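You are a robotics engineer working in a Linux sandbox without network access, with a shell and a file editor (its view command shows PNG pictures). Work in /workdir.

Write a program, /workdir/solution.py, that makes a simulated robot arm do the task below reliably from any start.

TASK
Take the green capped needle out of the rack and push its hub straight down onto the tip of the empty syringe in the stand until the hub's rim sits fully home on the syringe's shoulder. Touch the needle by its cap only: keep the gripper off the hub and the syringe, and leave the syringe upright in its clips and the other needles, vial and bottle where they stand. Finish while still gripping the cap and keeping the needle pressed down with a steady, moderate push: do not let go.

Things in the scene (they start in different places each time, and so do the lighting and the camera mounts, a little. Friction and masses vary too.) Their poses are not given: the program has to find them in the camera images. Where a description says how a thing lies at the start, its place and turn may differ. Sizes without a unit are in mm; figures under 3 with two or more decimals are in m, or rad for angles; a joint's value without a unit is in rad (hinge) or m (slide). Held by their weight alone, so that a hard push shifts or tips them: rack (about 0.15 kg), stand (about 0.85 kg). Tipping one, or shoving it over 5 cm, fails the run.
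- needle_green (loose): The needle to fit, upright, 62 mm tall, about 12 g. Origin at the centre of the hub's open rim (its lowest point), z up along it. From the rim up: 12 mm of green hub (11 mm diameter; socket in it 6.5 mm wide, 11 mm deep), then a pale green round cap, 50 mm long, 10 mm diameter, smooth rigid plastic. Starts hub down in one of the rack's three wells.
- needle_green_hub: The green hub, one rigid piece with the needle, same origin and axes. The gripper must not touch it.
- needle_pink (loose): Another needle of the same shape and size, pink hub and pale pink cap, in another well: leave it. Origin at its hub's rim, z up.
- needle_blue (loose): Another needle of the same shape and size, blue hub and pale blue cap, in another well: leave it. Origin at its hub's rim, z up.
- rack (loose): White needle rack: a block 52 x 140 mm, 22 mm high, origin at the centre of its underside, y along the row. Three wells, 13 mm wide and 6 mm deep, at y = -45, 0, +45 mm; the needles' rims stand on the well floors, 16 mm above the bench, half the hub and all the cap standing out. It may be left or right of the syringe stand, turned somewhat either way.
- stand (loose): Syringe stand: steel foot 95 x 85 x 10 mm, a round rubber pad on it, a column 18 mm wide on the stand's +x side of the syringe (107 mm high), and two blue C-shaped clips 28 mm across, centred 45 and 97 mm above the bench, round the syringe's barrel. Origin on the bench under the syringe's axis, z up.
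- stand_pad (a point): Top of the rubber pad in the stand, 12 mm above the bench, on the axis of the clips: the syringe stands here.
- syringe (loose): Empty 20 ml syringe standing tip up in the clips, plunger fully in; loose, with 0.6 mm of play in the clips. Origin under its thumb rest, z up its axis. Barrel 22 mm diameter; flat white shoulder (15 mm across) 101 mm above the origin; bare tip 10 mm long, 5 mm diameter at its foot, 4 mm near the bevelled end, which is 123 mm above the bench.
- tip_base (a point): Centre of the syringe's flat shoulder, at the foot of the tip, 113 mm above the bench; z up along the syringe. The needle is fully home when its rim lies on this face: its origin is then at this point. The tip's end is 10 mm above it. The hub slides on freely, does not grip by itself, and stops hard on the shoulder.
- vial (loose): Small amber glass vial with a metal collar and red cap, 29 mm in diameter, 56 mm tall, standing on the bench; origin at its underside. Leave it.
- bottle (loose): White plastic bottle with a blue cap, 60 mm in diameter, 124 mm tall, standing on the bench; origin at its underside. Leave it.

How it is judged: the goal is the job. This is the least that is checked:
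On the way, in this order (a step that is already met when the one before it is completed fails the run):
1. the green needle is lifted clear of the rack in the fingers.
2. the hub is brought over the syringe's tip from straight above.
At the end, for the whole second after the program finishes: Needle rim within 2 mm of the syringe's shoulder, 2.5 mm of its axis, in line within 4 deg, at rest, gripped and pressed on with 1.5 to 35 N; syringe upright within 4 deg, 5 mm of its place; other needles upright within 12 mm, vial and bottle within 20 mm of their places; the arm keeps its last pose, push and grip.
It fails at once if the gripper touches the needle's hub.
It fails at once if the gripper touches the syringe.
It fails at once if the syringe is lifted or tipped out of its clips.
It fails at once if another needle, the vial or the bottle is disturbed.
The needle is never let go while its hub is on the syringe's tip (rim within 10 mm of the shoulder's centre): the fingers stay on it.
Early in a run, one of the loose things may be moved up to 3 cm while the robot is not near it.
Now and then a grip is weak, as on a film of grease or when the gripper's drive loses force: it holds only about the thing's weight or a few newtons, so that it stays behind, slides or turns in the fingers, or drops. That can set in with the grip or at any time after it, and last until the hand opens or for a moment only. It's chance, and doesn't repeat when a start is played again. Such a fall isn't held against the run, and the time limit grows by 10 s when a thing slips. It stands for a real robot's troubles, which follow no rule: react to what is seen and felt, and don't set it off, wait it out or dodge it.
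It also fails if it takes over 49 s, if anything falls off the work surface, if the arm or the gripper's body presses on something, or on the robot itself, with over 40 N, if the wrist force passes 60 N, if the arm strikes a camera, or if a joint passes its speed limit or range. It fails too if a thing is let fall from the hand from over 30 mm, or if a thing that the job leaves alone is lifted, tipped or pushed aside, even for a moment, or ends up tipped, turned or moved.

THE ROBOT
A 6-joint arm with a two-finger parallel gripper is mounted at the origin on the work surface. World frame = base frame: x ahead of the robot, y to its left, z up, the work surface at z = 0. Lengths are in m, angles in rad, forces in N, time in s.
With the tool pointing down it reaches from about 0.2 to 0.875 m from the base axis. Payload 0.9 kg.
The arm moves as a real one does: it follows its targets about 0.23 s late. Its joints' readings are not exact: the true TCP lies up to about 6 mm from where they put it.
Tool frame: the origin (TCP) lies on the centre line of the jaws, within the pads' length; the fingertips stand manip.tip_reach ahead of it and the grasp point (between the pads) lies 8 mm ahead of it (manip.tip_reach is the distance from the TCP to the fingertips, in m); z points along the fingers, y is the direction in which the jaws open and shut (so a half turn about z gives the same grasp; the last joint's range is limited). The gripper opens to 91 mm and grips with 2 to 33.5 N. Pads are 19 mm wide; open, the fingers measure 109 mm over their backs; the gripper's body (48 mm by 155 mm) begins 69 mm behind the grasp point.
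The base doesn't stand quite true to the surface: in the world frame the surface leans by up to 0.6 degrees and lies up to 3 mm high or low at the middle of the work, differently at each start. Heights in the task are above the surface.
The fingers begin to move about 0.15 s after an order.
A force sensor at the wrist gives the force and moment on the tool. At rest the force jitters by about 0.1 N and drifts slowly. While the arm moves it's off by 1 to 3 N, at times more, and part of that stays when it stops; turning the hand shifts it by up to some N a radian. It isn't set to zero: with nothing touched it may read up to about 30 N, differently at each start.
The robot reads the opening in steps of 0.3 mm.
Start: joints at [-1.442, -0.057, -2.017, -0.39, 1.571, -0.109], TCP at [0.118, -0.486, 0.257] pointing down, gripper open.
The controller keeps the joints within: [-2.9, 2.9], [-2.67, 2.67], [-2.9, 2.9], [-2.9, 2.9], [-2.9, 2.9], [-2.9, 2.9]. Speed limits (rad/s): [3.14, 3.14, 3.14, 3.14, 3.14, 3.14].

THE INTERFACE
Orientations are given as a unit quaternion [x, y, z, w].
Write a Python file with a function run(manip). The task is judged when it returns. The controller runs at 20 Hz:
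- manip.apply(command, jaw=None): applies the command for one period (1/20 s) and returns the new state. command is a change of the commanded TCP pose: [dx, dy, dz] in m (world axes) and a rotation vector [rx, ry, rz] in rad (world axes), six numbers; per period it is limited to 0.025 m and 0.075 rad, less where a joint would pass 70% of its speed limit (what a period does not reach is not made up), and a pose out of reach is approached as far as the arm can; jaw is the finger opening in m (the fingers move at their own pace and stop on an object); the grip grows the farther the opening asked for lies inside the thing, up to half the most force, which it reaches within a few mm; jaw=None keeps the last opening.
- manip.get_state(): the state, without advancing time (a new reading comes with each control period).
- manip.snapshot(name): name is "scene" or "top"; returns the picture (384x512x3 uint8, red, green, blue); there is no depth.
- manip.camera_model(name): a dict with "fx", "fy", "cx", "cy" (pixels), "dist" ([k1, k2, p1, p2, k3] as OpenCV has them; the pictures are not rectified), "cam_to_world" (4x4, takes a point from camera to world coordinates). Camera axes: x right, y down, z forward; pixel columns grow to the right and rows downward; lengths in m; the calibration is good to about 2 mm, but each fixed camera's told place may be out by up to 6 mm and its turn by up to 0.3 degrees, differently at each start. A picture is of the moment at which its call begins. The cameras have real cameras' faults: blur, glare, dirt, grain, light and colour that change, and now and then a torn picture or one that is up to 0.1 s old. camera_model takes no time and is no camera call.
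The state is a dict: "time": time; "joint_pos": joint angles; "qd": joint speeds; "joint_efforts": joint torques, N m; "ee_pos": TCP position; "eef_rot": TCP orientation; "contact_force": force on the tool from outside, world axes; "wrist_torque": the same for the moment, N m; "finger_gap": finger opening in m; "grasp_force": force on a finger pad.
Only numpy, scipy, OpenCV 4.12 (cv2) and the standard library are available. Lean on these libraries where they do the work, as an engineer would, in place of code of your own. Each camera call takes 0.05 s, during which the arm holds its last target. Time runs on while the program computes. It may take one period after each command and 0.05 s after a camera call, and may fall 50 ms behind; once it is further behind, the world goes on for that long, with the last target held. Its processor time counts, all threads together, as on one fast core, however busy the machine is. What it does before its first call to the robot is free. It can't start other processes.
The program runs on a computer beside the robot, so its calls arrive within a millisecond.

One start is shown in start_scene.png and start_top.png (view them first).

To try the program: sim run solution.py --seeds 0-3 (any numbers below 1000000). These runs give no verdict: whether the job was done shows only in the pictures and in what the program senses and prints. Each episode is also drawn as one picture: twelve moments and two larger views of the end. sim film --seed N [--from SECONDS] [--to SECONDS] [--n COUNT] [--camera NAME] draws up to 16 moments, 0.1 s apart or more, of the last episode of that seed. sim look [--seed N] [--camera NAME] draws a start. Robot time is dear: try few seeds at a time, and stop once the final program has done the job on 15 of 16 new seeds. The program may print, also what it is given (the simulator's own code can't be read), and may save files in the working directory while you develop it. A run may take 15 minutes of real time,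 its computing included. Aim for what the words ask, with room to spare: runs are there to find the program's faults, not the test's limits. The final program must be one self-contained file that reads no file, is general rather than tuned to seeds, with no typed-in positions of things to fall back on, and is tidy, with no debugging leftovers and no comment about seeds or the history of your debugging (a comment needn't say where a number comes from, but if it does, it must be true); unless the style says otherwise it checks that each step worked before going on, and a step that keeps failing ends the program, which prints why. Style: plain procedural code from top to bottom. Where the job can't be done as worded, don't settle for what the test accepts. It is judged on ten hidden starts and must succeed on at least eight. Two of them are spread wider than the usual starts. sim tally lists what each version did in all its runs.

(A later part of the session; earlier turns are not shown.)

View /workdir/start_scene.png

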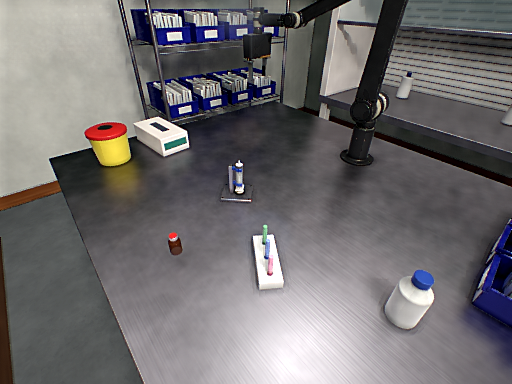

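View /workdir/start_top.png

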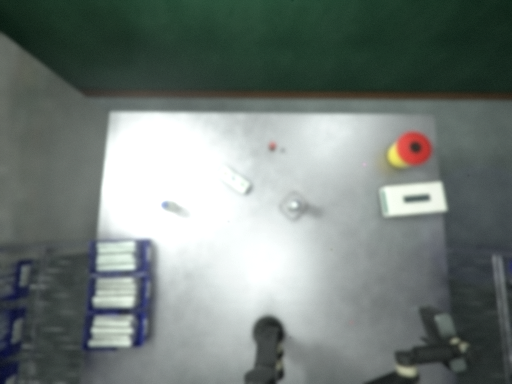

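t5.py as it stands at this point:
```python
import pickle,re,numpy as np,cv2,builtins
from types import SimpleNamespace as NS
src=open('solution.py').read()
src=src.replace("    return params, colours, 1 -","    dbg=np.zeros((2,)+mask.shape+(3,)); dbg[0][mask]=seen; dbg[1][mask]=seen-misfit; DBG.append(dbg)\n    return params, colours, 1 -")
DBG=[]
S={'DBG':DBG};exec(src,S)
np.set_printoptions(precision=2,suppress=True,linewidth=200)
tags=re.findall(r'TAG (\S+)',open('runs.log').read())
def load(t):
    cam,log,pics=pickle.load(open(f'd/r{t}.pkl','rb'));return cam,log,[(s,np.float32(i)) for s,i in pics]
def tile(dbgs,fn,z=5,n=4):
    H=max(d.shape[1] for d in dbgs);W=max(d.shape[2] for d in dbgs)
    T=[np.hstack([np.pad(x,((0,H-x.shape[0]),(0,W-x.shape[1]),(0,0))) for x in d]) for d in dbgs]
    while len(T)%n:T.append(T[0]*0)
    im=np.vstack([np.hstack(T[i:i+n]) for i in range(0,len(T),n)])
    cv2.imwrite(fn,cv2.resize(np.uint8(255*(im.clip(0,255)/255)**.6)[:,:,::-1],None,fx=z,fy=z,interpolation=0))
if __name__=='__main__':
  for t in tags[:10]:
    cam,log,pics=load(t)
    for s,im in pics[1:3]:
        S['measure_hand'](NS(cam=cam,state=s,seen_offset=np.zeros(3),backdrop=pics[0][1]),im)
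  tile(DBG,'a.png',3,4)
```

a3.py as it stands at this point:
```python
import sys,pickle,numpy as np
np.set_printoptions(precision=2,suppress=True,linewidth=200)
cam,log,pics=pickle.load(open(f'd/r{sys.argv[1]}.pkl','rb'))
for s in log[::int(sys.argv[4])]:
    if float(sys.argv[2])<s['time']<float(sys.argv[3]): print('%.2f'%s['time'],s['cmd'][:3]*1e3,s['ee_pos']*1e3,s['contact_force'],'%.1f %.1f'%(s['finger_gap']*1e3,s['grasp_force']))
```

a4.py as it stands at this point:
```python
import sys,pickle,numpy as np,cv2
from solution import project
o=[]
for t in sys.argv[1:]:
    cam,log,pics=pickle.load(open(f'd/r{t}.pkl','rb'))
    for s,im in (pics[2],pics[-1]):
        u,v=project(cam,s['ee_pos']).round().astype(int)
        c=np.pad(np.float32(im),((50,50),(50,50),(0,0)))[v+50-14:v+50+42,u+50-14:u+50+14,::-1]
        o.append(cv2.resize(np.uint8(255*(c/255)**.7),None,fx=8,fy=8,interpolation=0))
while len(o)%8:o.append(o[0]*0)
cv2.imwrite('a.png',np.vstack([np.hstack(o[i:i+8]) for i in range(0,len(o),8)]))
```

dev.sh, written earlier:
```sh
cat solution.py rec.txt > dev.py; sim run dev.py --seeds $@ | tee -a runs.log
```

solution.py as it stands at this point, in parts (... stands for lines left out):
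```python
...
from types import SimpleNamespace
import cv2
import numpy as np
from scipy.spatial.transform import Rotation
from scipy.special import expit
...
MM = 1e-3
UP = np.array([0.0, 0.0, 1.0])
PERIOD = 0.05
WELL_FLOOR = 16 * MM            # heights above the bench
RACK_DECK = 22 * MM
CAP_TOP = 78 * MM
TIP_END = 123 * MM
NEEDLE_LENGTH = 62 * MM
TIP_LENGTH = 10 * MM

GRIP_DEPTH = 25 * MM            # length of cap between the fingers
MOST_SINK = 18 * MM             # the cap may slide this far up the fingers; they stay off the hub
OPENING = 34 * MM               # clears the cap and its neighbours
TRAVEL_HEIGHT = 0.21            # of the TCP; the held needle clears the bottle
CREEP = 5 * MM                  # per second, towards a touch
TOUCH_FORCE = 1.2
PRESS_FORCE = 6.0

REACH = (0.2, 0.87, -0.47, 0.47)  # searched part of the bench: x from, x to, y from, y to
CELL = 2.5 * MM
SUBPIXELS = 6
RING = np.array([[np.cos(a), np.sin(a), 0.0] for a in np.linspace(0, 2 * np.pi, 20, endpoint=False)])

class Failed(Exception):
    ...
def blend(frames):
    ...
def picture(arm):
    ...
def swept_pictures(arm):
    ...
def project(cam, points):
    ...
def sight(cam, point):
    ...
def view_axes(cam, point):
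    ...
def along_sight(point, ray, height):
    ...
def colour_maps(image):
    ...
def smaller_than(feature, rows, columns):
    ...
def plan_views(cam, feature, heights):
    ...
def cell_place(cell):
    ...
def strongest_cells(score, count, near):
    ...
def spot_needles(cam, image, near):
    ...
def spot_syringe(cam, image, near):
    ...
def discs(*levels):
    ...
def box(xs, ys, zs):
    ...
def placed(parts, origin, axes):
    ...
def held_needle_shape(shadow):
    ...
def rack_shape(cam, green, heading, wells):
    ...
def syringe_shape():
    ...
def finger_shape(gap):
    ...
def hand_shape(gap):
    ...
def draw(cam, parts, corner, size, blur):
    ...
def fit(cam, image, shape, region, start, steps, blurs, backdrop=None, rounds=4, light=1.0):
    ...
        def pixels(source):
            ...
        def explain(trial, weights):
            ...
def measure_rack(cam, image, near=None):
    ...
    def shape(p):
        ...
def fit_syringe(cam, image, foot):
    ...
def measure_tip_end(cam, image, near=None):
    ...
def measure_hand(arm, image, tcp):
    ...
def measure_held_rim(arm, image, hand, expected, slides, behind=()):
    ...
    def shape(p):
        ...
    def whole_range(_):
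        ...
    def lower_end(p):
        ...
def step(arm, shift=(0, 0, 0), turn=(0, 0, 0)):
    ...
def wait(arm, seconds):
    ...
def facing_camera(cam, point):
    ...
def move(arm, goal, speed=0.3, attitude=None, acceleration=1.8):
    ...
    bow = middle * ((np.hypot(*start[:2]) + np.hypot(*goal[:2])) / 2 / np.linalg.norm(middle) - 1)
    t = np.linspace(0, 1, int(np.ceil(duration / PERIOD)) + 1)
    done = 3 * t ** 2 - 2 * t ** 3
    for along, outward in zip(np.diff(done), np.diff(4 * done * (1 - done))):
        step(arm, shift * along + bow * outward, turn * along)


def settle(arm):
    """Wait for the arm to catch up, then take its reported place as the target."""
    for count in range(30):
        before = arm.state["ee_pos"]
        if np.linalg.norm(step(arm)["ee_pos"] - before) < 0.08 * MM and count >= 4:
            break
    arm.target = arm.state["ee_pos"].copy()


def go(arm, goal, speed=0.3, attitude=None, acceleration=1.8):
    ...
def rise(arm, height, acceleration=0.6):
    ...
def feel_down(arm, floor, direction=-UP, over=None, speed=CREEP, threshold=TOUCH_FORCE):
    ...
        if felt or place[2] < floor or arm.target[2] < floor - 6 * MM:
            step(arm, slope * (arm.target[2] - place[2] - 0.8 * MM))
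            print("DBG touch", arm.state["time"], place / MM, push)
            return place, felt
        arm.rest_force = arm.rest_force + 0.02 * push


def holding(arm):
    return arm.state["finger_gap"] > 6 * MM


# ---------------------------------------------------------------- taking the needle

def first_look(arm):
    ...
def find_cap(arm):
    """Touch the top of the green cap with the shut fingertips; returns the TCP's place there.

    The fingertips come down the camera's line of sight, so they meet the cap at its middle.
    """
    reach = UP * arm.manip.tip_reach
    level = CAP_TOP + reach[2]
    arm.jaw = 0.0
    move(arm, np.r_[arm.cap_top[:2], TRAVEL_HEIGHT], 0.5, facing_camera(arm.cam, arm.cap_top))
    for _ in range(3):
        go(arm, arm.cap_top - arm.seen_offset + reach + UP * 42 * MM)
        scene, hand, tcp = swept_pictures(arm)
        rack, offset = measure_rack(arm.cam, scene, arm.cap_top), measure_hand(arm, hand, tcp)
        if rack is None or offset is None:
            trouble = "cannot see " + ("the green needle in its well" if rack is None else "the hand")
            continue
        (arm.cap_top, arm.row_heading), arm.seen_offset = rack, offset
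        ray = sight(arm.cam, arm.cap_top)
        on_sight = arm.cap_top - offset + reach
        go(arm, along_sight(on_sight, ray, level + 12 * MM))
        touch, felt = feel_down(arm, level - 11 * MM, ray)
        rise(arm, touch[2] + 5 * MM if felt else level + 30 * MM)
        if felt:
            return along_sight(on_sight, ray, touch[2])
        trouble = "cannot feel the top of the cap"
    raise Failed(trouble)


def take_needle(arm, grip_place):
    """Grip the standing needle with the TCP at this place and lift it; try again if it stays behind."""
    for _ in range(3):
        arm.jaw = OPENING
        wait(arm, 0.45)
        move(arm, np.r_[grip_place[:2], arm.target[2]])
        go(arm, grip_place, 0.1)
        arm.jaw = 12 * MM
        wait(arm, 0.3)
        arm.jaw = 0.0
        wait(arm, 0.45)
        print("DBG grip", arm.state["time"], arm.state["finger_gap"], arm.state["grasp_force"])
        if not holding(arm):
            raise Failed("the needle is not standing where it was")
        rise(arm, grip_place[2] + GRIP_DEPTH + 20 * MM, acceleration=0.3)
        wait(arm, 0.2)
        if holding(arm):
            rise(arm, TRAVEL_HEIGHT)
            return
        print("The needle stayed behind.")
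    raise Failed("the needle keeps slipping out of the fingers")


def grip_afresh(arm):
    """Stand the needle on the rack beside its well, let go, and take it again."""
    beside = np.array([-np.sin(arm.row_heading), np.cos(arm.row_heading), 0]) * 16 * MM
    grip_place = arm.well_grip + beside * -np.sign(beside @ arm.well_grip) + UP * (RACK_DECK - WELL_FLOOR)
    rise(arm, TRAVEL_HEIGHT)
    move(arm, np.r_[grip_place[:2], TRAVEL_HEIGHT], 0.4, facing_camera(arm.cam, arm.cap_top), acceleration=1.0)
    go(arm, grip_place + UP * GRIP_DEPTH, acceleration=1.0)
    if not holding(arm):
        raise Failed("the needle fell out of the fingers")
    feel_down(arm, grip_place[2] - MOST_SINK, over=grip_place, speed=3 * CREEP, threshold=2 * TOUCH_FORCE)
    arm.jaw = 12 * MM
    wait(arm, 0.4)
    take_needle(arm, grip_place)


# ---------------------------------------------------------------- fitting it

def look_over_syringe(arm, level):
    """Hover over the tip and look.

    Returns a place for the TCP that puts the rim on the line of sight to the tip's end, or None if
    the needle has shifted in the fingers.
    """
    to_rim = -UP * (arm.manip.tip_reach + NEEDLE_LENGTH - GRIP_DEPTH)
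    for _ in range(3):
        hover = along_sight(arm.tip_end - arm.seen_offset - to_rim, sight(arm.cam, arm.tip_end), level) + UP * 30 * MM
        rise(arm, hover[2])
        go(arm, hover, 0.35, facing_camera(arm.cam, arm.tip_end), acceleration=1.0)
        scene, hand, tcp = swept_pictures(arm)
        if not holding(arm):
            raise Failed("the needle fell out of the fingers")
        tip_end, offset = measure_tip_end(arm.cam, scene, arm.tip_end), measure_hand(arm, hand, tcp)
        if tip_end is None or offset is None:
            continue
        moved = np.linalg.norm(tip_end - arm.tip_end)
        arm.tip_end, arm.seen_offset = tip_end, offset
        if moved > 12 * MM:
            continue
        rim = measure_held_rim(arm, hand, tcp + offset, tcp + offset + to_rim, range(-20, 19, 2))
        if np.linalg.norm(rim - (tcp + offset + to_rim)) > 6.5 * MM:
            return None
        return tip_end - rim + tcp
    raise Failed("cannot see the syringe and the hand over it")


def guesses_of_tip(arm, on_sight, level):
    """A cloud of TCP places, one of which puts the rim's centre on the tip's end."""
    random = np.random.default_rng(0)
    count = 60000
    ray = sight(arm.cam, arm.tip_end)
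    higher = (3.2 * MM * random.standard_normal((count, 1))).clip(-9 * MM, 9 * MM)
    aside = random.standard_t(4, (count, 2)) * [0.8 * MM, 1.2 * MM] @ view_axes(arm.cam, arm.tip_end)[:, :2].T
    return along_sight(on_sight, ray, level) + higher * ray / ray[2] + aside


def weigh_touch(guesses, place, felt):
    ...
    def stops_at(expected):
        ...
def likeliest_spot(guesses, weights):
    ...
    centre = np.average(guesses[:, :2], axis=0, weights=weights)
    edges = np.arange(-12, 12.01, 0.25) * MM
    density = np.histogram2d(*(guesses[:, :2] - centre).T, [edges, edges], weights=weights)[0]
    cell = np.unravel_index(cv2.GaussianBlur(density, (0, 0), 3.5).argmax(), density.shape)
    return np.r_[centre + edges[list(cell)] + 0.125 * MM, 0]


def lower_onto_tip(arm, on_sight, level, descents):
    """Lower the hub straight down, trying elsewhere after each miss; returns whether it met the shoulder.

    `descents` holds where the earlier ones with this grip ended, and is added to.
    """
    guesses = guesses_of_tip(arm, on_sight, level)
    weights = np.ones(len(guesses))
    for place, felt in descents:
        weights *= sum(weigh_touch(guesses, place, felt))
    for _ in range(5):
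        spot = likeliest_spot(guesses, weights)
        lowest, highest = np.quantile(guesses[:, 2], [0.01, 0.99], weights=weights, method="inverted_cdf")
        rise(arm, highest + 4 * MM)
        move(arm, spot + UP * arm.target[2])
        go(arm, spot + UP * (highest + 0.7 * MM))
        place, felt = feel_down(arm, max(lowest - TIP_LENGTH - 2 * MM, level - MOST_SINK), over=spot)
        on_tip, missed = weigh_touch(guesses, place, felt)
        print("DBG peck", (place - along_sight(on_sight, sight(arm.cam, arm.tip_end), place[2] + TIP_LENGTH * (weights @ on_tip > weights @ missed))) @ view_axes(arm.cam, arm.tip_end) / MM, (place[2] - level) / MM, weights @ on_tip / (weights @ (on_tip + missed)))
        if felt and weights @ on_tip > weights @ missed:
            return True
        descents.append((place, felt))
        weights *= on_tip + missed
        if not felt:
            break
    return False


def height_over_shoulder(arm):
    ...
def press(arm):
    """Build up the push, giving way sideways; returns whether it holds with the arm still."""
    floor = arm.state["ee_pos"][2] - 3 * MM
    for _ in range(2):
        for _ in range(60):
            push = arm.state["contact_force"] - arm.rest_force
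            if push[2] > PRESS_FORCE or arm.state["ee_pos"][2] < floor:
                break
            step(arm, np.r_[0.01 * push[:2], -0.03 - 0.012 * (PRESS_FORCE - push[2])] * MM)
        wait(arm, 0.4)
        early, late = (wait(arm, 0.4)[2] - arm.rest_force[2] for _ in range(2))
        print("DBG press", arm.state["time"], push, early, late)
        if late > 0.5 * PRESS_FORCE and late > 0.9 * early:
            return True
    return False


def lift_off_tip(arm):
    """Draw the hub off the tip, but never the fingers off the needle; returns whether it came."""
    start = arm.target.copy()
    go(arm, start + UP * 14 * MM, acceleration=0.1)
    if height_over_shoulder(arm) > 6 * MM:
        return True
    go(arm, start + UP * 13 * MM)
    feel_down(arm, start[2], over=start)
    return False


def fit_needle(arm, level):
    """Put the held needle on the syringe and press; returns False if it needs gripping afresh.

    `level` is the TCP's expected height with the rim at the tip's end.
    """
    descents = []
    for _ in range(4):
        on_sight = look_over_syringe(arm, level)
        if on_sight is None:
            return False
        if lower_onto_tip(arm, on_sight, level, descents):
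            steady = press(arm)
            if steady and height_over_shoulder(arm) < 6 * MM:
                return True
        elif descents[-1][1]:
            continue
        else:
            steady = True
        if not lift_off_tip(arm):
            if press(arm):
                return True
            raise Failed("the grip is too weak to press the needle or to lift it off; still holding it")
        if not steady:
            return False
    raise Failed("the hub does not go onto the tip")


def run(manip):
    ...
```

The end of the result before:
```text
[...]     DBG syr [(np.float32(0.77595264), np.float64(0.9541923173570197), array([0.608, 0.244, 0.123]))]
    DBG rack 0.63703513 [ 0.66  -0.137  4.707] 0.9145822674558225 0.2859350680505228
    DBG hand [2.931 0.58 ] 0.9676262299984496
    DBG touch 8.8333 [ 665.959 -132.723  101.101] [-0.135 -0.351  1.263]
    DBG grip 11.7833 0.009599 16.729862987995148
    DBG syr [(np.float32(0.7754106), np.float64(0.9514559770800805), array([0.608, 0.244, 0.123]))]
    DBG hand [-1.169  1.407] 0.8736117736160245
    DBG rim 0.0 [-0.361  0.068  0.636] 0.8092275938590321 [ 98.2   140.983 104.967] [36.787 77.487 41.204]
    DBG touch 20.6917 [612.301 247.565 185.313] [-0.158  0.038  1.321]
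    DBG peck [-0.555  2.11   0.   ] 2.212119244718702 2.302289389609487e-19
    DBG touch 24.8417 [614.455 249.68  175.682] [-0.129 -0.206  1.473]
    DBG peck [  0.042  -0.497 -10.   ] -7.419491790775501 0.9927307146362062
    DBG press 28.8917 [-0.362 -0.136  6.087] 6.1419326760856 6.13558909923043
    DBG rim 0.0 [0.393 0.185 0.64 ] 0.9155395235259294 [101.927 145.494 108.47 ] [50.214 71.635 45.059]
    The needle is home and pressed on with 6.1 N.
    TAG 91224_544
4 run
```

```bash
cd /workdir; cat > t11.py <<'E'
from t5 import *
for t in tags:
    cam,log,pics=load(t)
    F=np.array([s['contact_force'][2] for s in log]);c=np.array([abs(s['cmd'][2]+.00025)<1e-7 for s in log])
    e=np.flatnonzero(np.diff(np.r_[0,c,0]));out=[]
    for a,b in e.reshape(-1,2):
        if b-a>10: d=F[a:b-4]-F[a-3:a].mean();out.append('%.2f/%.2f'%(d.max(),d.std()))
    g=np.array([s['grasp_force'] for s in log]);i=np.argmax(g>14)
    print(t,out,'grip min %.1f'%g[i:].min())
E
python3 t11.py; python3 a3.py 93953_541 19.9 30 2 | cut -c1-100
```

```text
92044_474 ['0.26/0.18', '0.28/0.14', '0.39/0.19'] grip min 16.7
92724_455 ['0.43/0.25', '0.47/0.18'] grip min 16.7
93873_505 ['0.36/0.28', '0.15/0.19', '0.52/0.22'] grip min 16.7
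93367_449 ['0.88/0.26', '0.08/0.17'] grip min 16.7
93953_259 ['0.41/0.19'] grip min 16.7
92677_490 ['0.61/0.21', '0.62/0.22', '0.55/0.20'] grip min 15.7
92579_476 ['0.33/0.23', '0.21/0.18', '0.65/0.18'] grip min 16.7
91224_473 ['0.56/0.20', '0.40/0.24', '0.23/0.21'] grip min 16.7
95537_504 ['0.76/0.32', '0.37/0.16', '0.89/0.23'] grip min 16.7
93129_436 ['0.32/0.16', '0.64/0.25'] grip min 16.7
93953_541 ['0.41/0.17', '0.33/0.17', '-0.01/0.15'] grip min 16.7
92677_540 ['0.56/0.19', '0.09/0.09', '0.39/0.18'] grip min 16.7
92579_577 ['0.46/0.19', '0.70/0.19', '0.48/0.21'] grip min 16.7
91224_544 ['0.32/0.27', '0.47/0.18', '0.42/0.20'] grip min 16.7
19.93 [-0.01 -0.02 -0.25] [ 568.95 -270.63  186.56] [-1.57  1.24 -2.16] 9.6 16.7
20.02 [-0.01 -0.02 -0.25] [ 568.95 -270.63  186.07] [-1.33  1.1  -2.35] 9.6 16.7
20.12 [-0.01 -0.02 -0.25] [ 569.   -270.65  185.65] [-1.7   1.15 -2.02] 9.6 16.7
20.23 [-0.02 -0.01 -0.25] [ 569.17 -270.75  185.53] [-1.37  1.16 -1.31] 9.6 16.7
20.32 [0.   0.   2.34] [ 569.31 -270.85  185.39] [-1.62  0.94 -0.58] 9.6 16.7
20.43 [0.   0.   1.11] [ 569.32 -270.9   185.35] [-1.44  0.99 -0.52] 9.6 16.7
20.52 [0.   0.   1.11] [ 568.94 -270.78  185.17] [-1.42  0.91  0.71] 9.6 16.7
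20.62 [0. 0. 0.] [ 568.19 -270.43  185.48] [-1.4   0.79 -1.21] 9.6 16.7
20.73 [0. 0. 0.] [ 567.66 -270.34  186.21] [-1.8   0.74 -2.35] 9.6 16.7
20.82 [0. 0. 0.] [ 567.91 -270.56  187.7 ] [-1.71  0.57 -2.06] 9.6 16.7
20.93 [0.4  0.79 0.  ] [ 568.22 -270.77  188.94] [-1.89  0.65 -2.47] 9.6 16.7
21.02 [0.39 0.79 0.  ] [ 568.41 -270.89  189.67] [-2.3   1.1  -2.35] 9.6 16.7
21.12 [ 0.    0.   -1.59] [ 568.82 -270.39  190.05] [-2.2   1.25 -2.18] 9.6 16.7
21.23 [0. 0. 0.] [ 569.37 -269.45  190.1 ] [-1.53  1.07 -2.43] 9.6 16.7
21.32 [0. 0. 0.] [ 570.28 -269.12  190.6 ] [-1.45  0.85 -2.22] 9.6 16.7
21.43 [0. 0. 0.] [ 570.69 -268.85  190.21] [-1.56  1.14 -2.29] 9.6 16.7
21.52 [0. 0. 0.] [ 570.57 -268.48  189.11] [-1.82  1.18 -2.45] 9.6 16.7
21.62 [0. 0. 0.] [ 570.43 -268.24  188.28] [-1.57  0.94 -2.11] 9.6 16.7
21.73 [0. 0. 0.] [ 570.34 -268.1   187.79] [-1.78  1.04 -2.05] 9.6 16.7
21.82 [0. 0. 0.] [ 570.3  -268.01  187.52] [-1.64  1.09 -2.09] 9.6 16.7
21.93 [0. 0. 0.] [ 570.27 -267.97  187.38] [-1.81  1.11 -1.88] 9.6 16.7
22.02 [0. 0. 0.] [ 570.25 -267.95  187.3 ] [-1.61  1.24 -1.91] 9.6 16.7
22.12 [-0.02 -0.06 -0.25] [ 570.25 -267.93  187.27] [-1.49  1.04 -2.12] 9.6 16.7
22.23 [-0.02 -0.06 -0.25] [ 570.25 -267.94  187.2 ] [-1.36  1.22 -2.09] 9.6 16.7
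22.32 [-0.02 -0.06 -0.25] [ 570.25 -267.94  186.92] [-1.46  1.18 -2.16] 9.6 16.7
22.43 [-0.02 -0.06 -0.25] [ 570.25 -267.94  186.51] [-1.39  1.24 -2.21] 9.6 16.7
22.52 [-0.02 -0.06 -0.25] [ 570.26 -267.94  186.04] [-1.55  1.2  -2.3 ] 9.6 16.7
22.62 [-0.02 -0.06 -0.25] [ 570.26 -267.95  185.55] [-1.61  1.11 -1.99] 9.6 16.7
22.73 [-0.02 -0.06 -0.25] [ 570.28 -267.95  185.07] [-1.58  1.   -2.05] 9.6 16.7
22.82 [-0.03 -0.06 -0.25] [ 570.26 -268.06  184.6 ] [-1.85  0.98 -2.3 ] 9.6 16.7
22.93 [-0.02 -0.03 -0.25] [ 570.14 -268.31  184.09] [-1.33  0.62 -2.43] 9.6 16.7
23.02 [-0.   -0.   -0.25] [ 570.03 -268.56  183.59] [-1.25  1.2  -2.21] 9.6 16.7
23.12 [ 0.01  0.03 -0.25] [ 569.93 -268.75  183.08] [-1.5   1.15 -2.35] 9.6 16.7
23.23 [ 0.02  0.04 -0.25] [ 569.88 -268.85  182.58] [-1.49  1.06 -1.94] 9.6 16.7
23.32 [ 0.02  0.05 -0.25] [ 569.87 -268.86  182.08] [-1.69  1.03 -2.17] 9.6 16.7
23.43 [ 0.02  0.05 -0.25] [ 569.87 -268.87  181.58] [-1.54  0.86 -2.08] 9.6 16.7
23.52 [ 0.02  0.05 -0.25] [ 569.87 -268.86  181.08] [-1.71  0.89 -2.16] 9.6 16.7
23.62 [ 0.02  0.05 -0.25] [ 569.87 -268.86  180.58] [-1.63  0.84 -2.14] 9.6 16.7
23.73 [ 0.02  0.05 -0.25] [ 569.87 -268.86  180.08] [-1.48  0.69 -2.11] 9.6 16.7
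23.82 [ 0.02  0.05 -0.25] [ 569.87 -268.86  179.58] [-1.4   0.74 -1.97] 9.6 16.7
23.93 [ 0.02  0.05 -0.25] [ 569.87 -268.86  179.08] [-1.68  0.69 -2.37] 9.6 16.7
24.02 [ 0.02  0.05 -0.25] [ 569.94 -268.73  178.58] [-1.47  1.27 -2.08] 9.6 16.7
24.12 [ 0.01  0.02 -0.25] [ 570.05 -268.5   178.08] [-1.48  1.04 -2.04] 9.6 16.7
24.23 [-0.   -0.01 -0.25] [ 570.15 -268.27  177.58] [-1.7   0.97 -2.1 ] 9.6 16.7
24.32 [-0.01 -0.03 -0.25] [ 570.23 -268.12  177.08] [-1.44  0.96 -2.27] 9.6 16.7
24.43 [-0.02 -0.05 -0.25] [ 570.26 -268.04  176.58] [-1.44  0.94 -2.44] 9.6 16.7
24.52 [-0.02 -0.05 -0.25] [ 570.27 -268.03  176.08] [-1.76  0.97 -2.34] 9.6 16.7
24.62 [-0.02 -0.05 -0.25] [ 570.39 -268.11  175.8 ] [-1.54  1.13 -1.8 ] 9.6 16.7
24.73 [-0.05 -0.03 -0.25] [ 570.61 -268.24  175.76] [-1.5   1.16 -0.9 ] 9.6 16.7
24.82 [0.   0.   2.66] [ 570.78 -268.34  175.73] [-1.61  1.04  0.33] 9.6 16.7
24.93 [-0.    0.   -0.07] [ 570.81 -268.36  175.73] [-1.84  1.03  0.44] 9.6 16.7
25.02 [-0.   -0.   -0.07] [ 570.67 -268.29  175.67] [-1.5   0.71  1.86] 9.6 16.7
25.12 [ 0.   -0.   -0.05] [ 570.48 -268.17  175.67] [-1.22  0.77  2.38] 9.6 16.7
25.23 [ 0.   -0.   -0.05] [ 570.33 -268.08  175.68] [-1.17  0.85  1.97] 9.6 16.7
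25.32 [ 0.   -0.   -0.05] [ 570.23 -268.09  175.69] [-1.46  0.71  1.74] 9.6 16.7
25.43 [ 0.   -0.   -0.05] [ 570.16 -268.18  175.69] [-1.44  0.9   1.59] 9.6 16.7
25.52 [ 0.   -0.   -0.06] [ 570.12 -268.27  175.69] [-1.37  0.68  1.82] 9.6 16.7
25.62 [ 0.   -0.   -0.06] [ 570.12 -268.29  175.7 ] [-1.21  0.82  1.77] 9.6 16.7
25.73 [ 0.   -0.   -0.06] [ 570.11 -268.3   175.69] [-1.33  0.83  1.73] 9.6 16.7
25.82 [ 0.   -0.   -0.06] [ 570.11 -268.31  175.7 ] [-1.13  0.94  1.72] 9.6 16.7
25.93 [ 0.   -0.   -0.06] [ 570.12 -268.33  175.7 ] [-1.19  0.82  1.74] 9.6 16.7
26.02 [ 0.   -0.   -0.06] [ 570.16 -268.35  175.71] [-1.23  0.91  1.1 ] 9.6 16.7
26.12 [ 0.    0.   -0.07] [ 570.2  -268.37  175.72] [-1.34  1.02  0.9 ] 9.6 16.7
26.23 [ 0.   -0.   -0.07] [ 570.24 -268.37  175.72] [-1.34  1.    1.05] 9.6 16.7
26.32 [ 0.   -0.   -0.07] [ 570.26 -268.37  175.71] [-1.35  1.03  1.06] 9.6 16.7
26.43 [ 0.   -0.   -0.06] [ 570.29 -268.38  175.7 ] [-1.38  1.05  1.24] 9.6 16.7
26.52 [ 0.    0.   -0.06] [ 570.41 -268.41  175.68] [-1.52  0.9   1.93] 9.6 16.7
26.62 [ 0.   -0.   -0.05] [ 570.5  -268.47  175.65] [-1.52  1.13  3.15] 9.6 16.7
26.73 [ 0.    0.   -0.04] [ 570.57 -268.49  175.64] [-1.78  1.22  3.38] 9.6 16.7
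26.82 [-0.    0.   -0.04] [ 570.62 -268.5   175.64] [-1.72  1.32  3.35] 9.6 16.7
26.93 [-0.    0.   -0.03] [ 570.66 -268.48  175.63] [-1.84  1.37  3.6 ] 9.6 16.7
27.02 [-0.    0.   -0.04] [ 570.7  -268.44  175.63] [-2.02  1.26  3.5 ] 9.6 16.7
27.12 [-0.01  0.01 -0.04] [ 570.75 -268.37  175.62] [-1.95  1.54  3.49] 9.6 16.7
27.23 [-0.    0.01 -0.03] [ 570.86 -268.2   175.62] [-1.89  1.33  3.72] 9.6 16.7
27.32 [-0.    0.   -0.03] [ 570.85 -268.31  175.62] [-1.75  1.41  4.05] 9.6 16.7
27.43 [0. 0. 0.] [ 570.86 -268.35  175.61] [-1.87  1.47  3.95] 9.6 16.7
27.52 [0. 0. 0.] [ 570.87 -268.35  175.61] [-1.89  1.4   4.14] 9.6 16.7
27.62 [0. 0. 0.] [ 570.87 -268.36  175.61] [-1.74  1.48  4.12] 9.6 16.7
27.73 [0. 0. 0.] [ 570.87 -268.36  175.61] [-1.89  1.28  4.24] 9.6 16.7
27.82 [0. 0. 0.] [ 570.87 -268.36  175.61] [-1.84  1.34  4.29] 9.6 16.7
27.93 [0. 0. 0.] [ 570.87 -268.36  175.61] [-1.82  1.5   4.14] 9.6 16.7
28.02 [0. 0. 0.] [ 570.88 -268.36  175.62] [-1.85  1.44  4.1 ] 9.6 16.7
28.12 [0. 0. 0.] [ 570.87 -268.36  175.61] [-1.81  1.44  4.12] 9.6 16.7
28.23 [0. 0. 0.] [ 570.88 -268.36  175.61] [-1.94  1.38  4.2 ] 9.6 16.7
28.32 [0. 0. 0.] [ 570.87 -268.36  175.61] [-1.82  1.44  4.22] 9.6 16.7
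28.43 [0. 0. 0.] [ 570.88 -268.36  175.61] [-1.78  1.39  4.28] 9.6 16.7
28.52 [0. 0. 0.] [ 570.87 -268.36  175.61] [-1.84  1.32  4.14] 9.6 16.7
```

```bash
cd /workdir; python3 - <<'E'
s=open('solution.py').read()
def sub(a,b):
    global s
    assert s.count(a)==1,a
    s=s.replace(a,b)
def between(a,b,new):
    global s
    i=s.index(a);j=s.index(b,i) if b else len(s)
    s=s[:i]+new+s[j:]
sub("CREEP = 5 * MM ","CREEP = 7 * MM ");sub("TOUCH_FORCE = 1.2","TOUCH_FORCE = 1.6");sub("PRESS_FORCE = 6.0","PRESS_FORCE = 5.5")
between('def settle','def holding','''def settle(arm, still):
    """Wait for the arm to catch up, until it moves by less than `still` in a period."""
    for count in range(30):
        before = arm.state["ee_pos"]
        if np.linalg.norm(step(arm)["ee_pos"] - before) < still and count >= 3:
            break


def go(arm, goal, speed=0.3, attitude=None, acceleration=1.8, still=0.25 * MM):
    move(arm, goal, speed, attitude, acceleration)
    settle(arm, still)


def ease_off(arm):
    """Drop the lead that the target has gained on the arm while creeping down."""
    step(arm, UP * max(arm.state["ee_pos"][2] + 0.8 * MM - arm.target[2], 0))


def rise(arm, height, acceleration=0.8):
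    """Go straight up to a height, if below it, until the arm is nearly there."""
    slack = max(2.5 * MM, 0.15 * (height - arm.target[2]))
    if height > arm.target[2]:
        move(arm, np.r_[arm.target[:2], height], 0.25, acceleration=acceleration)
    for _ in range(20):
        if arm.state["ee_pos"][2] > height - slack:
            break
        step(arm)


def feel_down(arm, floor, direction=-UP, over=None, speed=CREEP, threshold=TOUCH_FORCE):
    """Creep down along a direction until something pushes back.

    While creeping, the TCP is kept over the place `over`, if given. Returns where the TCP stopped
    and whether it felt a touch before getting down to the height `floor`.
    """
    arm.rest_force = wait(arm, 0.15)
    slope = direction / -direction[2]
    while True:
        shift = slope * speed * PERIOD
        if over is not None:
            shift[:2] = 0.12 * (over - arm.state["ee_pos"])[:2]
        push = step(arm, shift)["contact_force"] - arm.rest_force
        place = arm.state["ee_pos"]
        felt = push[2] > threshold
        if felt or place[2] < floor or arm.target[2] < floor - 7 * MM:
            print("DBG touch", arm.state["time"], place / MM, push)
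            return place, felt
        arm.rest_force = arm.rest_force + 0.02 * push


''')
sub('''        go(arm, arm.cap_top - arm.seen_offset + reach + UP * 42 * MM)
''','''        go(arm, arm.cap_top - arm.seen_offset + reach + UP * 42 * MM, still=0.06 * MM)
        arm.target = arm.state["ee_pos"]
''')
sub("level + 12 * MM))","level + 11 * MM))")
sub("""level - 11 * MM, ray)
""","""level - 11 * MM, ray, speed=0.8 * CREEP)
        ease_off(arm)
""")
sub("""        wait(arm, 0.45)
        move(arm, np.r_[grip_place[:2], arm.target[2]])
        go(arm, grip_place, 0.1)
""","""        move(arm, np.r_[grip_place[:2], arm.target[2]])
        wait(arm, 0.25)
        go(arm, grip_place, 0.1)
""")
sub("""        rise(arm, grip_place[2] + GRIP_DEPTH + 20 * MM, acceleration=0.3)
        wait(arm, 0.2)
        if holding(arm):
            rise(arm, TRAVEL_HEIGHT)
            return
""","""        rise(arm, TRAVEL_HEIGHT, acceleration=0.5)
        if holding(arm):
            return
""")
sub("""        print("The needle stayed behind.")
""","""        print("The needle stayed behind.")
        go(arm, grip_place + UP * (GRIP_DEPTH + 15 * MM))
""")
sub("speed=3 * CREEP, threshold=2 * TOUCH_FORCE)\n    arm.jaw = 12 * MM\n","speed=2 * CREEP, threshold=1.5 * TOUCH_FORCE)\n    arm.jaw = 12 * MM\n    ease_off(arm)\n")
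sub("""    Returns a place for the TCP that puts the rim on the line of sight to the tip's end, or None if
    the needle has shifted in the fingers.
""","""    Returns a place for the TCP that puts the rim on the line of sight to the tip's end, and how much
    higher than expected the needle seems to sit in the fingers.
""")
sub("""        if np.linalg.norm(rim - (tcp + offset + to_rim)) > 6.5 * MM:
            return None
        return tip_end - rim + tcp
""","""        return tip_end - rim + tcp, (rim - tcp - offset - to_rim)[2]
""")
sub("3.2 * MM * random","2.8 * MM * random")
sub("""        lowest, highest = np.quantile(guesses[:, 2], [0.01, 0.99], weights=weights, method="inverted_cdf")
        rise(arm, highest + 4 * MM)
""","""        beneath = np.linalg.norm((guesses - spot)[:, :2], axis=1) < 8 * MM
        lowest, highest = height_range(guesses[beneath], weights[beneath])
        rise(arm, height_range(guesses, weights)[1] + 4 * MM)
""")
sub("""def lower_onto_tip""","""def height_range(guesses, weights):
    return np.quantile(guesses[:, 2], [0.01, 0.99], weights=weights, method="inverted_cdf")


def lower_onto_tip""")
sub("""        descents.append((place, felt))
""","""        ease_off(arm)
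        descents.append((place, felt))
""")
sub("-0.03 - 0.012 * (PRESS","-0.06 - 0.015 * (PRESS")
sub("for _ in range(60):\n            push","for _ in range(35):\n            push")
sub("""        wait(arm, 0.4)
        early, late = (wait(arm, 0.4)""","""        wait(arm, 0.3)
        early, late = (wait(arm, 0.3)""")
sub("""    start = arm.target.copy()
    go(arm, start + UP * 14 * MM, acceleration=0.1)
""","""    start = arm.state["ee_pos"]
    ease_off(arm)
    go(arm, start + UP * 14 * MM, acceleration=0.2)
""")
sub("""    go(arm, start + UP * 13 * MM)
    feel_down(arm, start[2], over=start)
""","""    feel_down(arm, start[2] + 2 * MM, over=start)
""")
between("    descents = []\n","def run(",'''    descents, first_seat = [], None
    for _ in range(4):
        on_sight, seat = look_over_syringe(arm, level)
        first_seat = seat if first_seat is None else first_seat
        if seat < -7 * MM or abs(seat - first_seat) > 3 * MM:
            return False
        home = lower_onto_tip(arm, on_sight, level + max(-seat - 2 * MM, 0), descents)
        if not home and descents[-1][1]:
            continue
        slid = home and not press(arm)
        if home and not slid and height_over_shoulder(arm) < 6 * MM:
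            return True
        if not lift_off_tip(arm):
            if press(arm):
                return True
            raise Failed("the grip is too weak to press the needle or to lift it off; still holding it")
        if slid:
            return False
    raise Failed("the hub does not go onto the tip")


''')
open('solution.py','w').write(s)
r=open('rec.txt').read()
r=r.replace("            s = manip.apply(c, jaw);","""            if WEAK and not st['over']:
                s0 = manip.get_state()
                if s0['grasp_force'] > 10 and st['t'] is None: st['t'] = s0['time']
                if st['t'] is not None and s0['time'] > st['t'] + WEAK[0]:
                    if jaw > 0.005 or s0['time'] > st['t'] + WEAK[0] + WEAK[2]: st['over'] = True
                    else: jaw = WEAK[1]
            s = manip.apply(c, jaw);""").replace("    log, pics = [], []\n","    log, pics = [], []; st = dict(t=None, over=False)\n")
open('rec.txt','w').write(r)
open('dev.sh','w').write('''cat solution.py rec.txt > dev.py; echo "WEAK = ${WEAK:-None}" >> dev.py; sim run dev.py --seeds $@ | tee -a runs.log | grep -v 'drawn\|DBG rack\|DBG syr\|printed:'\n''')
E
sh dev.sh 10-11; WEAK="(3,0.0098,99)" sh dev.sh 12
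```

```text
seed 10: ran (21.75 s, 0.65 s of it while the program computed)
  peaks (forces smoothed over 0.04 s; joint_speed as a share of its limit): {'wrist_N': 6.8, 'joint_speed': 0.32}
    DBG hand [-0.267 -0.176] 0.9843844273976408
    DBG touch 7.4167 [530.032 236.227 102.603] [0.071 0.193 2.199]
    DBG grip 9.9167 0.009599 16.747896373271942
    DBG hand [ 0.912 -1.327] 0.8807628288550152
    DBG rim 0.0 [ 1.681 -0.25   0.649] 0.760379931654573 [53.54  95.874 63.286] [14.457 47.62  19.288]
    DBG touch 18.9167 [ 598.49  -194.721  172.68 ] [-1.709 -0.69   2.255]
    DBG peck [ -0.344  -3.778 -10.   ] -11.923592721079373 0.6346682564570081
    DBG press 20.1167 [-2.285 -0.281  5.648] 6.304722112186823 6.250425264010248
    DBG rim 0.0 [-2.122 -0.988  0.707] 0.8475298480361859 [ 54.562 102.307  67.369] [16.978 35.999 20.822]
    The needle is home and pressed on with 6.3 N.
    TAG 92704_372
seed 11: ran (21.97 s, 0.67 s of it while the program computed)
  peaks (forces smoothed over 0.04 s; joint_speed as a share of its limit): {'wrist_N': 7.21, 'joint_speed': 0.26}
    DBG hand [-2.166  3.357] 0.9857474959319407
    DBG touch 8.8083 [649.365  81.534  97.955] [-0.176 -0.085  1.81 ]
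    DBG grip 11.3083 0.009599 16.718429625034332
    DBG hand [-1.679  0.768] 0.9641822359569477
    DBG rim 2.0 [-0.19   0.686  0.352] 0.9356397572295858 [23.89  37.612 21.819] [21.574 22.428 18.269]
    DBG touch 19.2 [ 520.671 -167.743  169.519] [-0.22   0.321  2.326]
    DBG peck [ -0.536  -0.518 -10.   ] -10.435061675584722 0.9762697124010864
    DBG press 20.35 [-1.214  0.577  5.968] 7.003423990359292 7.024995521131174
    DBG rim 0.0 [-1.029 -1.409  0.404] 0.7488991046424345 [26.249 46.982 27.218] [19.929 24.74  17.722]
    The needle is home and pressed on with 7.2 N.
    TAG 91306_376
2 run
seed 12: ran (25.13 s, 0.58 s of it while the program computed)
  peaks (forces smoothed over 0.04 s; joint_speed as a share of its limit): {'wrist_N': 5.08, 'joint_speed': 0.35}
    DBG hand [ 0.891 -2.602] 0.9887980096205119
    DBG touch 8.0583 [ 457.406 -156.004  100.958] [-0.392  0.076  1.828]
    DBG grip 10.5583 0.009599 16.746976375579834
    DBG hand [-0.733 -3.828] 0.9669022106579745
    DBG rim 0.0 [-0.607  0.743  1.053] 0.6348336127643355 [32.768 63.12  37.082] [15.458 34.046 16.196]
    DBG touch 18.175 [450.328 281.333 180.284] [-0.049 -0.273  2.13 ]
    DBG peck [-0.212 -3.759  0.   ] -2.67338931108857 0.00019110397255681094
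    DBG touch 21.725 [447.144 279.963 170.887] [-0.184 -0.329  1.675]
    DBG peck [ -0.289   0.456 -10.   ] -12.07048415918585 0.9932113923791367
    DBG press 23.525 [-0.241  0.217  4.334] 4.8464082892443585 4.747121400835324
    DBG rim 2.0 [-0.392  1.213  1.151] 0.7155417703879493 [36.711 67.17  40.698] [18.782 30.161 18.347]
    The needle is home and pressed on with 4.6 N.
    TAG 92335_441
1 run
<stdin>:165: SyntaxWarning: invalid escape sequence '\|'
```

```bash
cd /workdir; python3 a4.py 92704_372 91306_376 92335_441 93953_541; python3 a3.py 92704_372 15.9 21 2; python3 a3.py 92335_441 21 25 3;  grep -A3 'DBG grip 9.9167' runs.log
```

View /workdir/a.png

```text
15.97 [0. 0. 0.] [ 598.13 -194.87  189.76] [5.34 9.23 7.04] 9.6 16.7
16.07 [0. 0. 0.] [ 598.21 -194.56  189.59] [5.55 9.21 6.84] 9.6 16.7
16.17 [0. 0. 0.] [ 598.09 -194.78  189.48] [5.46 9.36 6.74] 9.6 16.7
16.27 [-0.01 -0.04 -0.35] [ 598.08 -194.73  189.42] [5.34 9.35 6.77] 9.6 16.7
16.37 [-0.01 -0.05 -0.35] [ 598.09 -194.73  189.32] [5.45 9.43 6.79] 9.6 16.7
16.47 [-0.01 -0.05 -0.35] [ 598.08 -194.72  188.92] [5.51 9.46 6.73] 9.6 16.7
16.57 [-0.01 -0.05 -0.35] [ 598.05 -194.74  188.32] [5.57 9.72 6.7 ] 9.6 16.7
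16.67 [-0.01 -0.03 -0.35] [ 597.99 -194.93  187.66] [5.58 9.32 7.04] 9.6 16.7
16.77 [ 0.   -0.01 -0.35] [ 597.92 -195.16  186.98] [5.13 9.64 7.1 ] 9.6 16.7
16.87 [ 0.01  0.02 -0.35] [ 597.87 -195.36  186.29] [5.45 9.71 7.04] 9.6 16.7
16.97 [ 0.02  0.04 -0.35] [ 597.84 -195.47  185.6 ] [5.46 9.21 6.85] 9.6 16.7
17.07 [ 0.02  0.05 -0.35] [ 597.84 -195.5   184.9 ] [5.32 9.94 6.75] 9.6 16.7
17.17 [ 0.02  0.05 -0.35] [ 597.85 -195.51  184.21] [4.92 9.61 7.2 ] 9.6 16.7
17.27 [ 0.02  0.05 -0.35] [ 597.85 -195.51  183.51] [5.13 9.84 7.01] 9.6 16.7
17.37 [ 0.02  0.05 -0.35] [ 597.85 -195.51  182.81] [5.26 9.64 7.06] 9.6 16.7
17.47 [ 0.02  0.05 -0.35] [ 597.86 -195.52  182.12] [5.76 9.24 6.85] 9.6 16.7
17.57 [ 0.01  0.05 -0.35] [ 597.86 -195.51  181.42] [5.77 9.83 6.28] 9.6 16.7
17.67 [ 0.02  0.05 -0.35] [ 597.85 -195.51  180.71] [5.12 9.37 6.51] 9.6 16.7
17.77 [ 0.02  0.05 -0.35] [ 597.85 -195.48  180.01] [5.35 9.49 6.64] 9.6 16.7
17.87 [ 0.01  0.04 -0.35] [ 597.87 -195.42  179.31] [5.29 9.69 6.49] 9.6 16.7
17.97 [ 0.01  0.04 -0.35] [ 597.83 -195.54  178.61] [5.45 9.16 7.08] 9.6 16.7
18.07 [ 0.02  0.06 -0.35] [ 597.82 -195.6   177.91] [5.26 9.62 6.88] 9.6 16.7
18.17 [ 0.02  0.06 -0.35] [ 597.83 -195.56  177.21] [5.15 9.17 6.52] 9.6 16.7
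18.27 [ 0.02  0.05 -0.35] [ 597.88 -195.37  176.51] [5.26 9.21 6.73] 9.6 16.7
18.37 [ 0.01  0.01 -0.35] [ 597.95 -195.13  175.83] [4.89 9.   7.17] 9.6 16.7
18.47 [ 0.   -0.01 -0.35] [ 597.98 -194.97  175.13] [4.35 8.74 7.17] 9.6 16.7
18.57 [-0.   -0.02 -0.35] [ 598.02 -194.85  174.44] [4.22 8.42 6.92] 9.6 16.7
18.67 [-0.01 -0.03 -0.35] [ 598.05 -194.79  173.74] [4.17 8.32 6.79] 9.6 16.7
18.77 [-0.01 -0.04 -0.35] [ 598.07 -194.75  173.03] [3.9  8.29 6.98] 9.6 16.7
18.87 [-0.02 -0.05 -0.35] [ 598.31 -194.72  172.7 ] [4.06 8.79 8.24] 9.6 16.8
18.97 [-0.02 -0.01 -0.11] [ 598.65 -194.75  172.66] [3.43 8.66 9.65] 9.6 16.8
19.07 [-0.02 -0.   -0.09] [ 598.95 -194.76  172.61] [ 3.22  9.08 11.45] 9.6 16.8
19.17 [-0.02 -0.   -0.07] [ 599.12 -194.8   172.57] [ 2.79  9.04 12.36] 9.6 16.8
19.27 [0. 0. 0.] [ 599.23 -194.82  172.56] [ 3.06  9.2  13.03] 9.6 16.8
19.37 [0. 0. 0.] [ 599.28 -194.84  172.56] [ 3.    9.24 12.96] 9.6 16.8
19.47 [0. 0. 0.] [ 599.29 -194.84  172.56] [ 2.82  9.09 13.25] 9.6 16.8
19.57 [0. 0. 0.] [ 599.29 -194.84  172.55] [ 2.82  9.02 13.13] 9.6 16.8
19.67 [0. 0. 0.] [ 599.3  -194.85  172.55] [ 2.74  9.14 13.08] 9.6 16.8
19.77 [0. 0. 0.] [ 599.3  -194.84  172.55] [ 2.84  9.15 13.09] 9.6 16.8
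19.87 [0. 0. 0.] [ 599.3  -194.84  172.55] [ 2.8   9.1  13.17] 9.6 16.8
19.97 [0. 0. 0.] [ 599.3  -194.85  172.55] [ 2.73  9.16 13.04] 9.6 16.8
20.07 [0. 0. 0.] [ 599.3  -194.85  172.55] [ 2.71  9.21 13.11] 9.6 16.8
21.02 [ 0.01 -0.01 -0.35] [446.66 280.09 175.28] [ 4.45  8.15 -2.01] 9.9 2.4
21.18 [ 0.01 -0.02 -0.35] [446.61 280.19 174.23] [ 4.4   7.86 -1.87] 9.9 2.4
21.32 [ 0.02 -0.04 -0.35] [446.53 280.34 173.18] [ 4.1   7.78 -1.75] 9.9 2.4
21.48 [ 0.03 -0.05 -0.35] [446.47 280.46 172.12] [ 4.87  7.96 -1.79] 9.9 2.4
21.62 [ 0.01 -0.03 -0.35] [446.72 280.07 171.11] [ 4.32  7.65 -1.73] 9.9 2.4
21.77 [-0.   -0.   -0.12] [447.36 280.   170.85] [4.07 7.81 0.25] 9.9 2.4
21.93 [-0.    0.   -0.09] [447.73 280.26 170.78] [4.38 8.14 2.39] 9.9 2.4
22.07 [-0.    0.   -0.07] [447.25 280.6  170.04] [4.64 7.9  2.39] 9.9 2.4
22.23 [-0.    0.   -0.07] [447.01 280.18 169.03] [4.41 8.04 2.66] 9.9 2.4
22.38 [-0.01  0.   -0.07] [446.9  279.94 168.42] [4.14 8.27 2.59] 9.9 2.4
22.52 [ 0.    0.   -0.08] [446.95 279.67 168.03] [4.29 7.91 2.42] 9.9 2.4
22.68 [0. 0. 0.] [446.97 279.55 167.74] [4.31 8.18 2.48] 9.9 2.4
22.82 [0. 0. 0.] [446.99 279.53 167.58] [4.19 8.06 2.77] 9.9 2.4
22.98 [0. 0. 0.] [447.02 279.54 167.57] [4.2  8.11 2.98] 9.9 2.4
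23.12 [0. 0. 0.] [446.94 279.5  167.42] [4.12 8.11 2.95] 9.9 2.4
23.27 [0. 0. 0.] [446.94 279.49 167.42] [4.07 7.94 2.84] 9.9 2.4
23.43 [0. 0. 0.] [446.95 279.48 167.42] [4.1  8.09 2.8 ] 9.9 2.4
    DBG grip 9.9167 0.009599 16.747896373271942
    DBG syr [(np.float32(0.6997267), np.float64(0.8768093833123048), array([ 0.593, -0.2  ,  0.123]))]
    DBG hand [ 0.912 -1.327] 0.8807628288550152
    DBG rim 0.0 [ 1.681 -0.25   0.649] 0.760379931654573 [53.54  95.874 63.286] [14.457 47.62  19.288]
```

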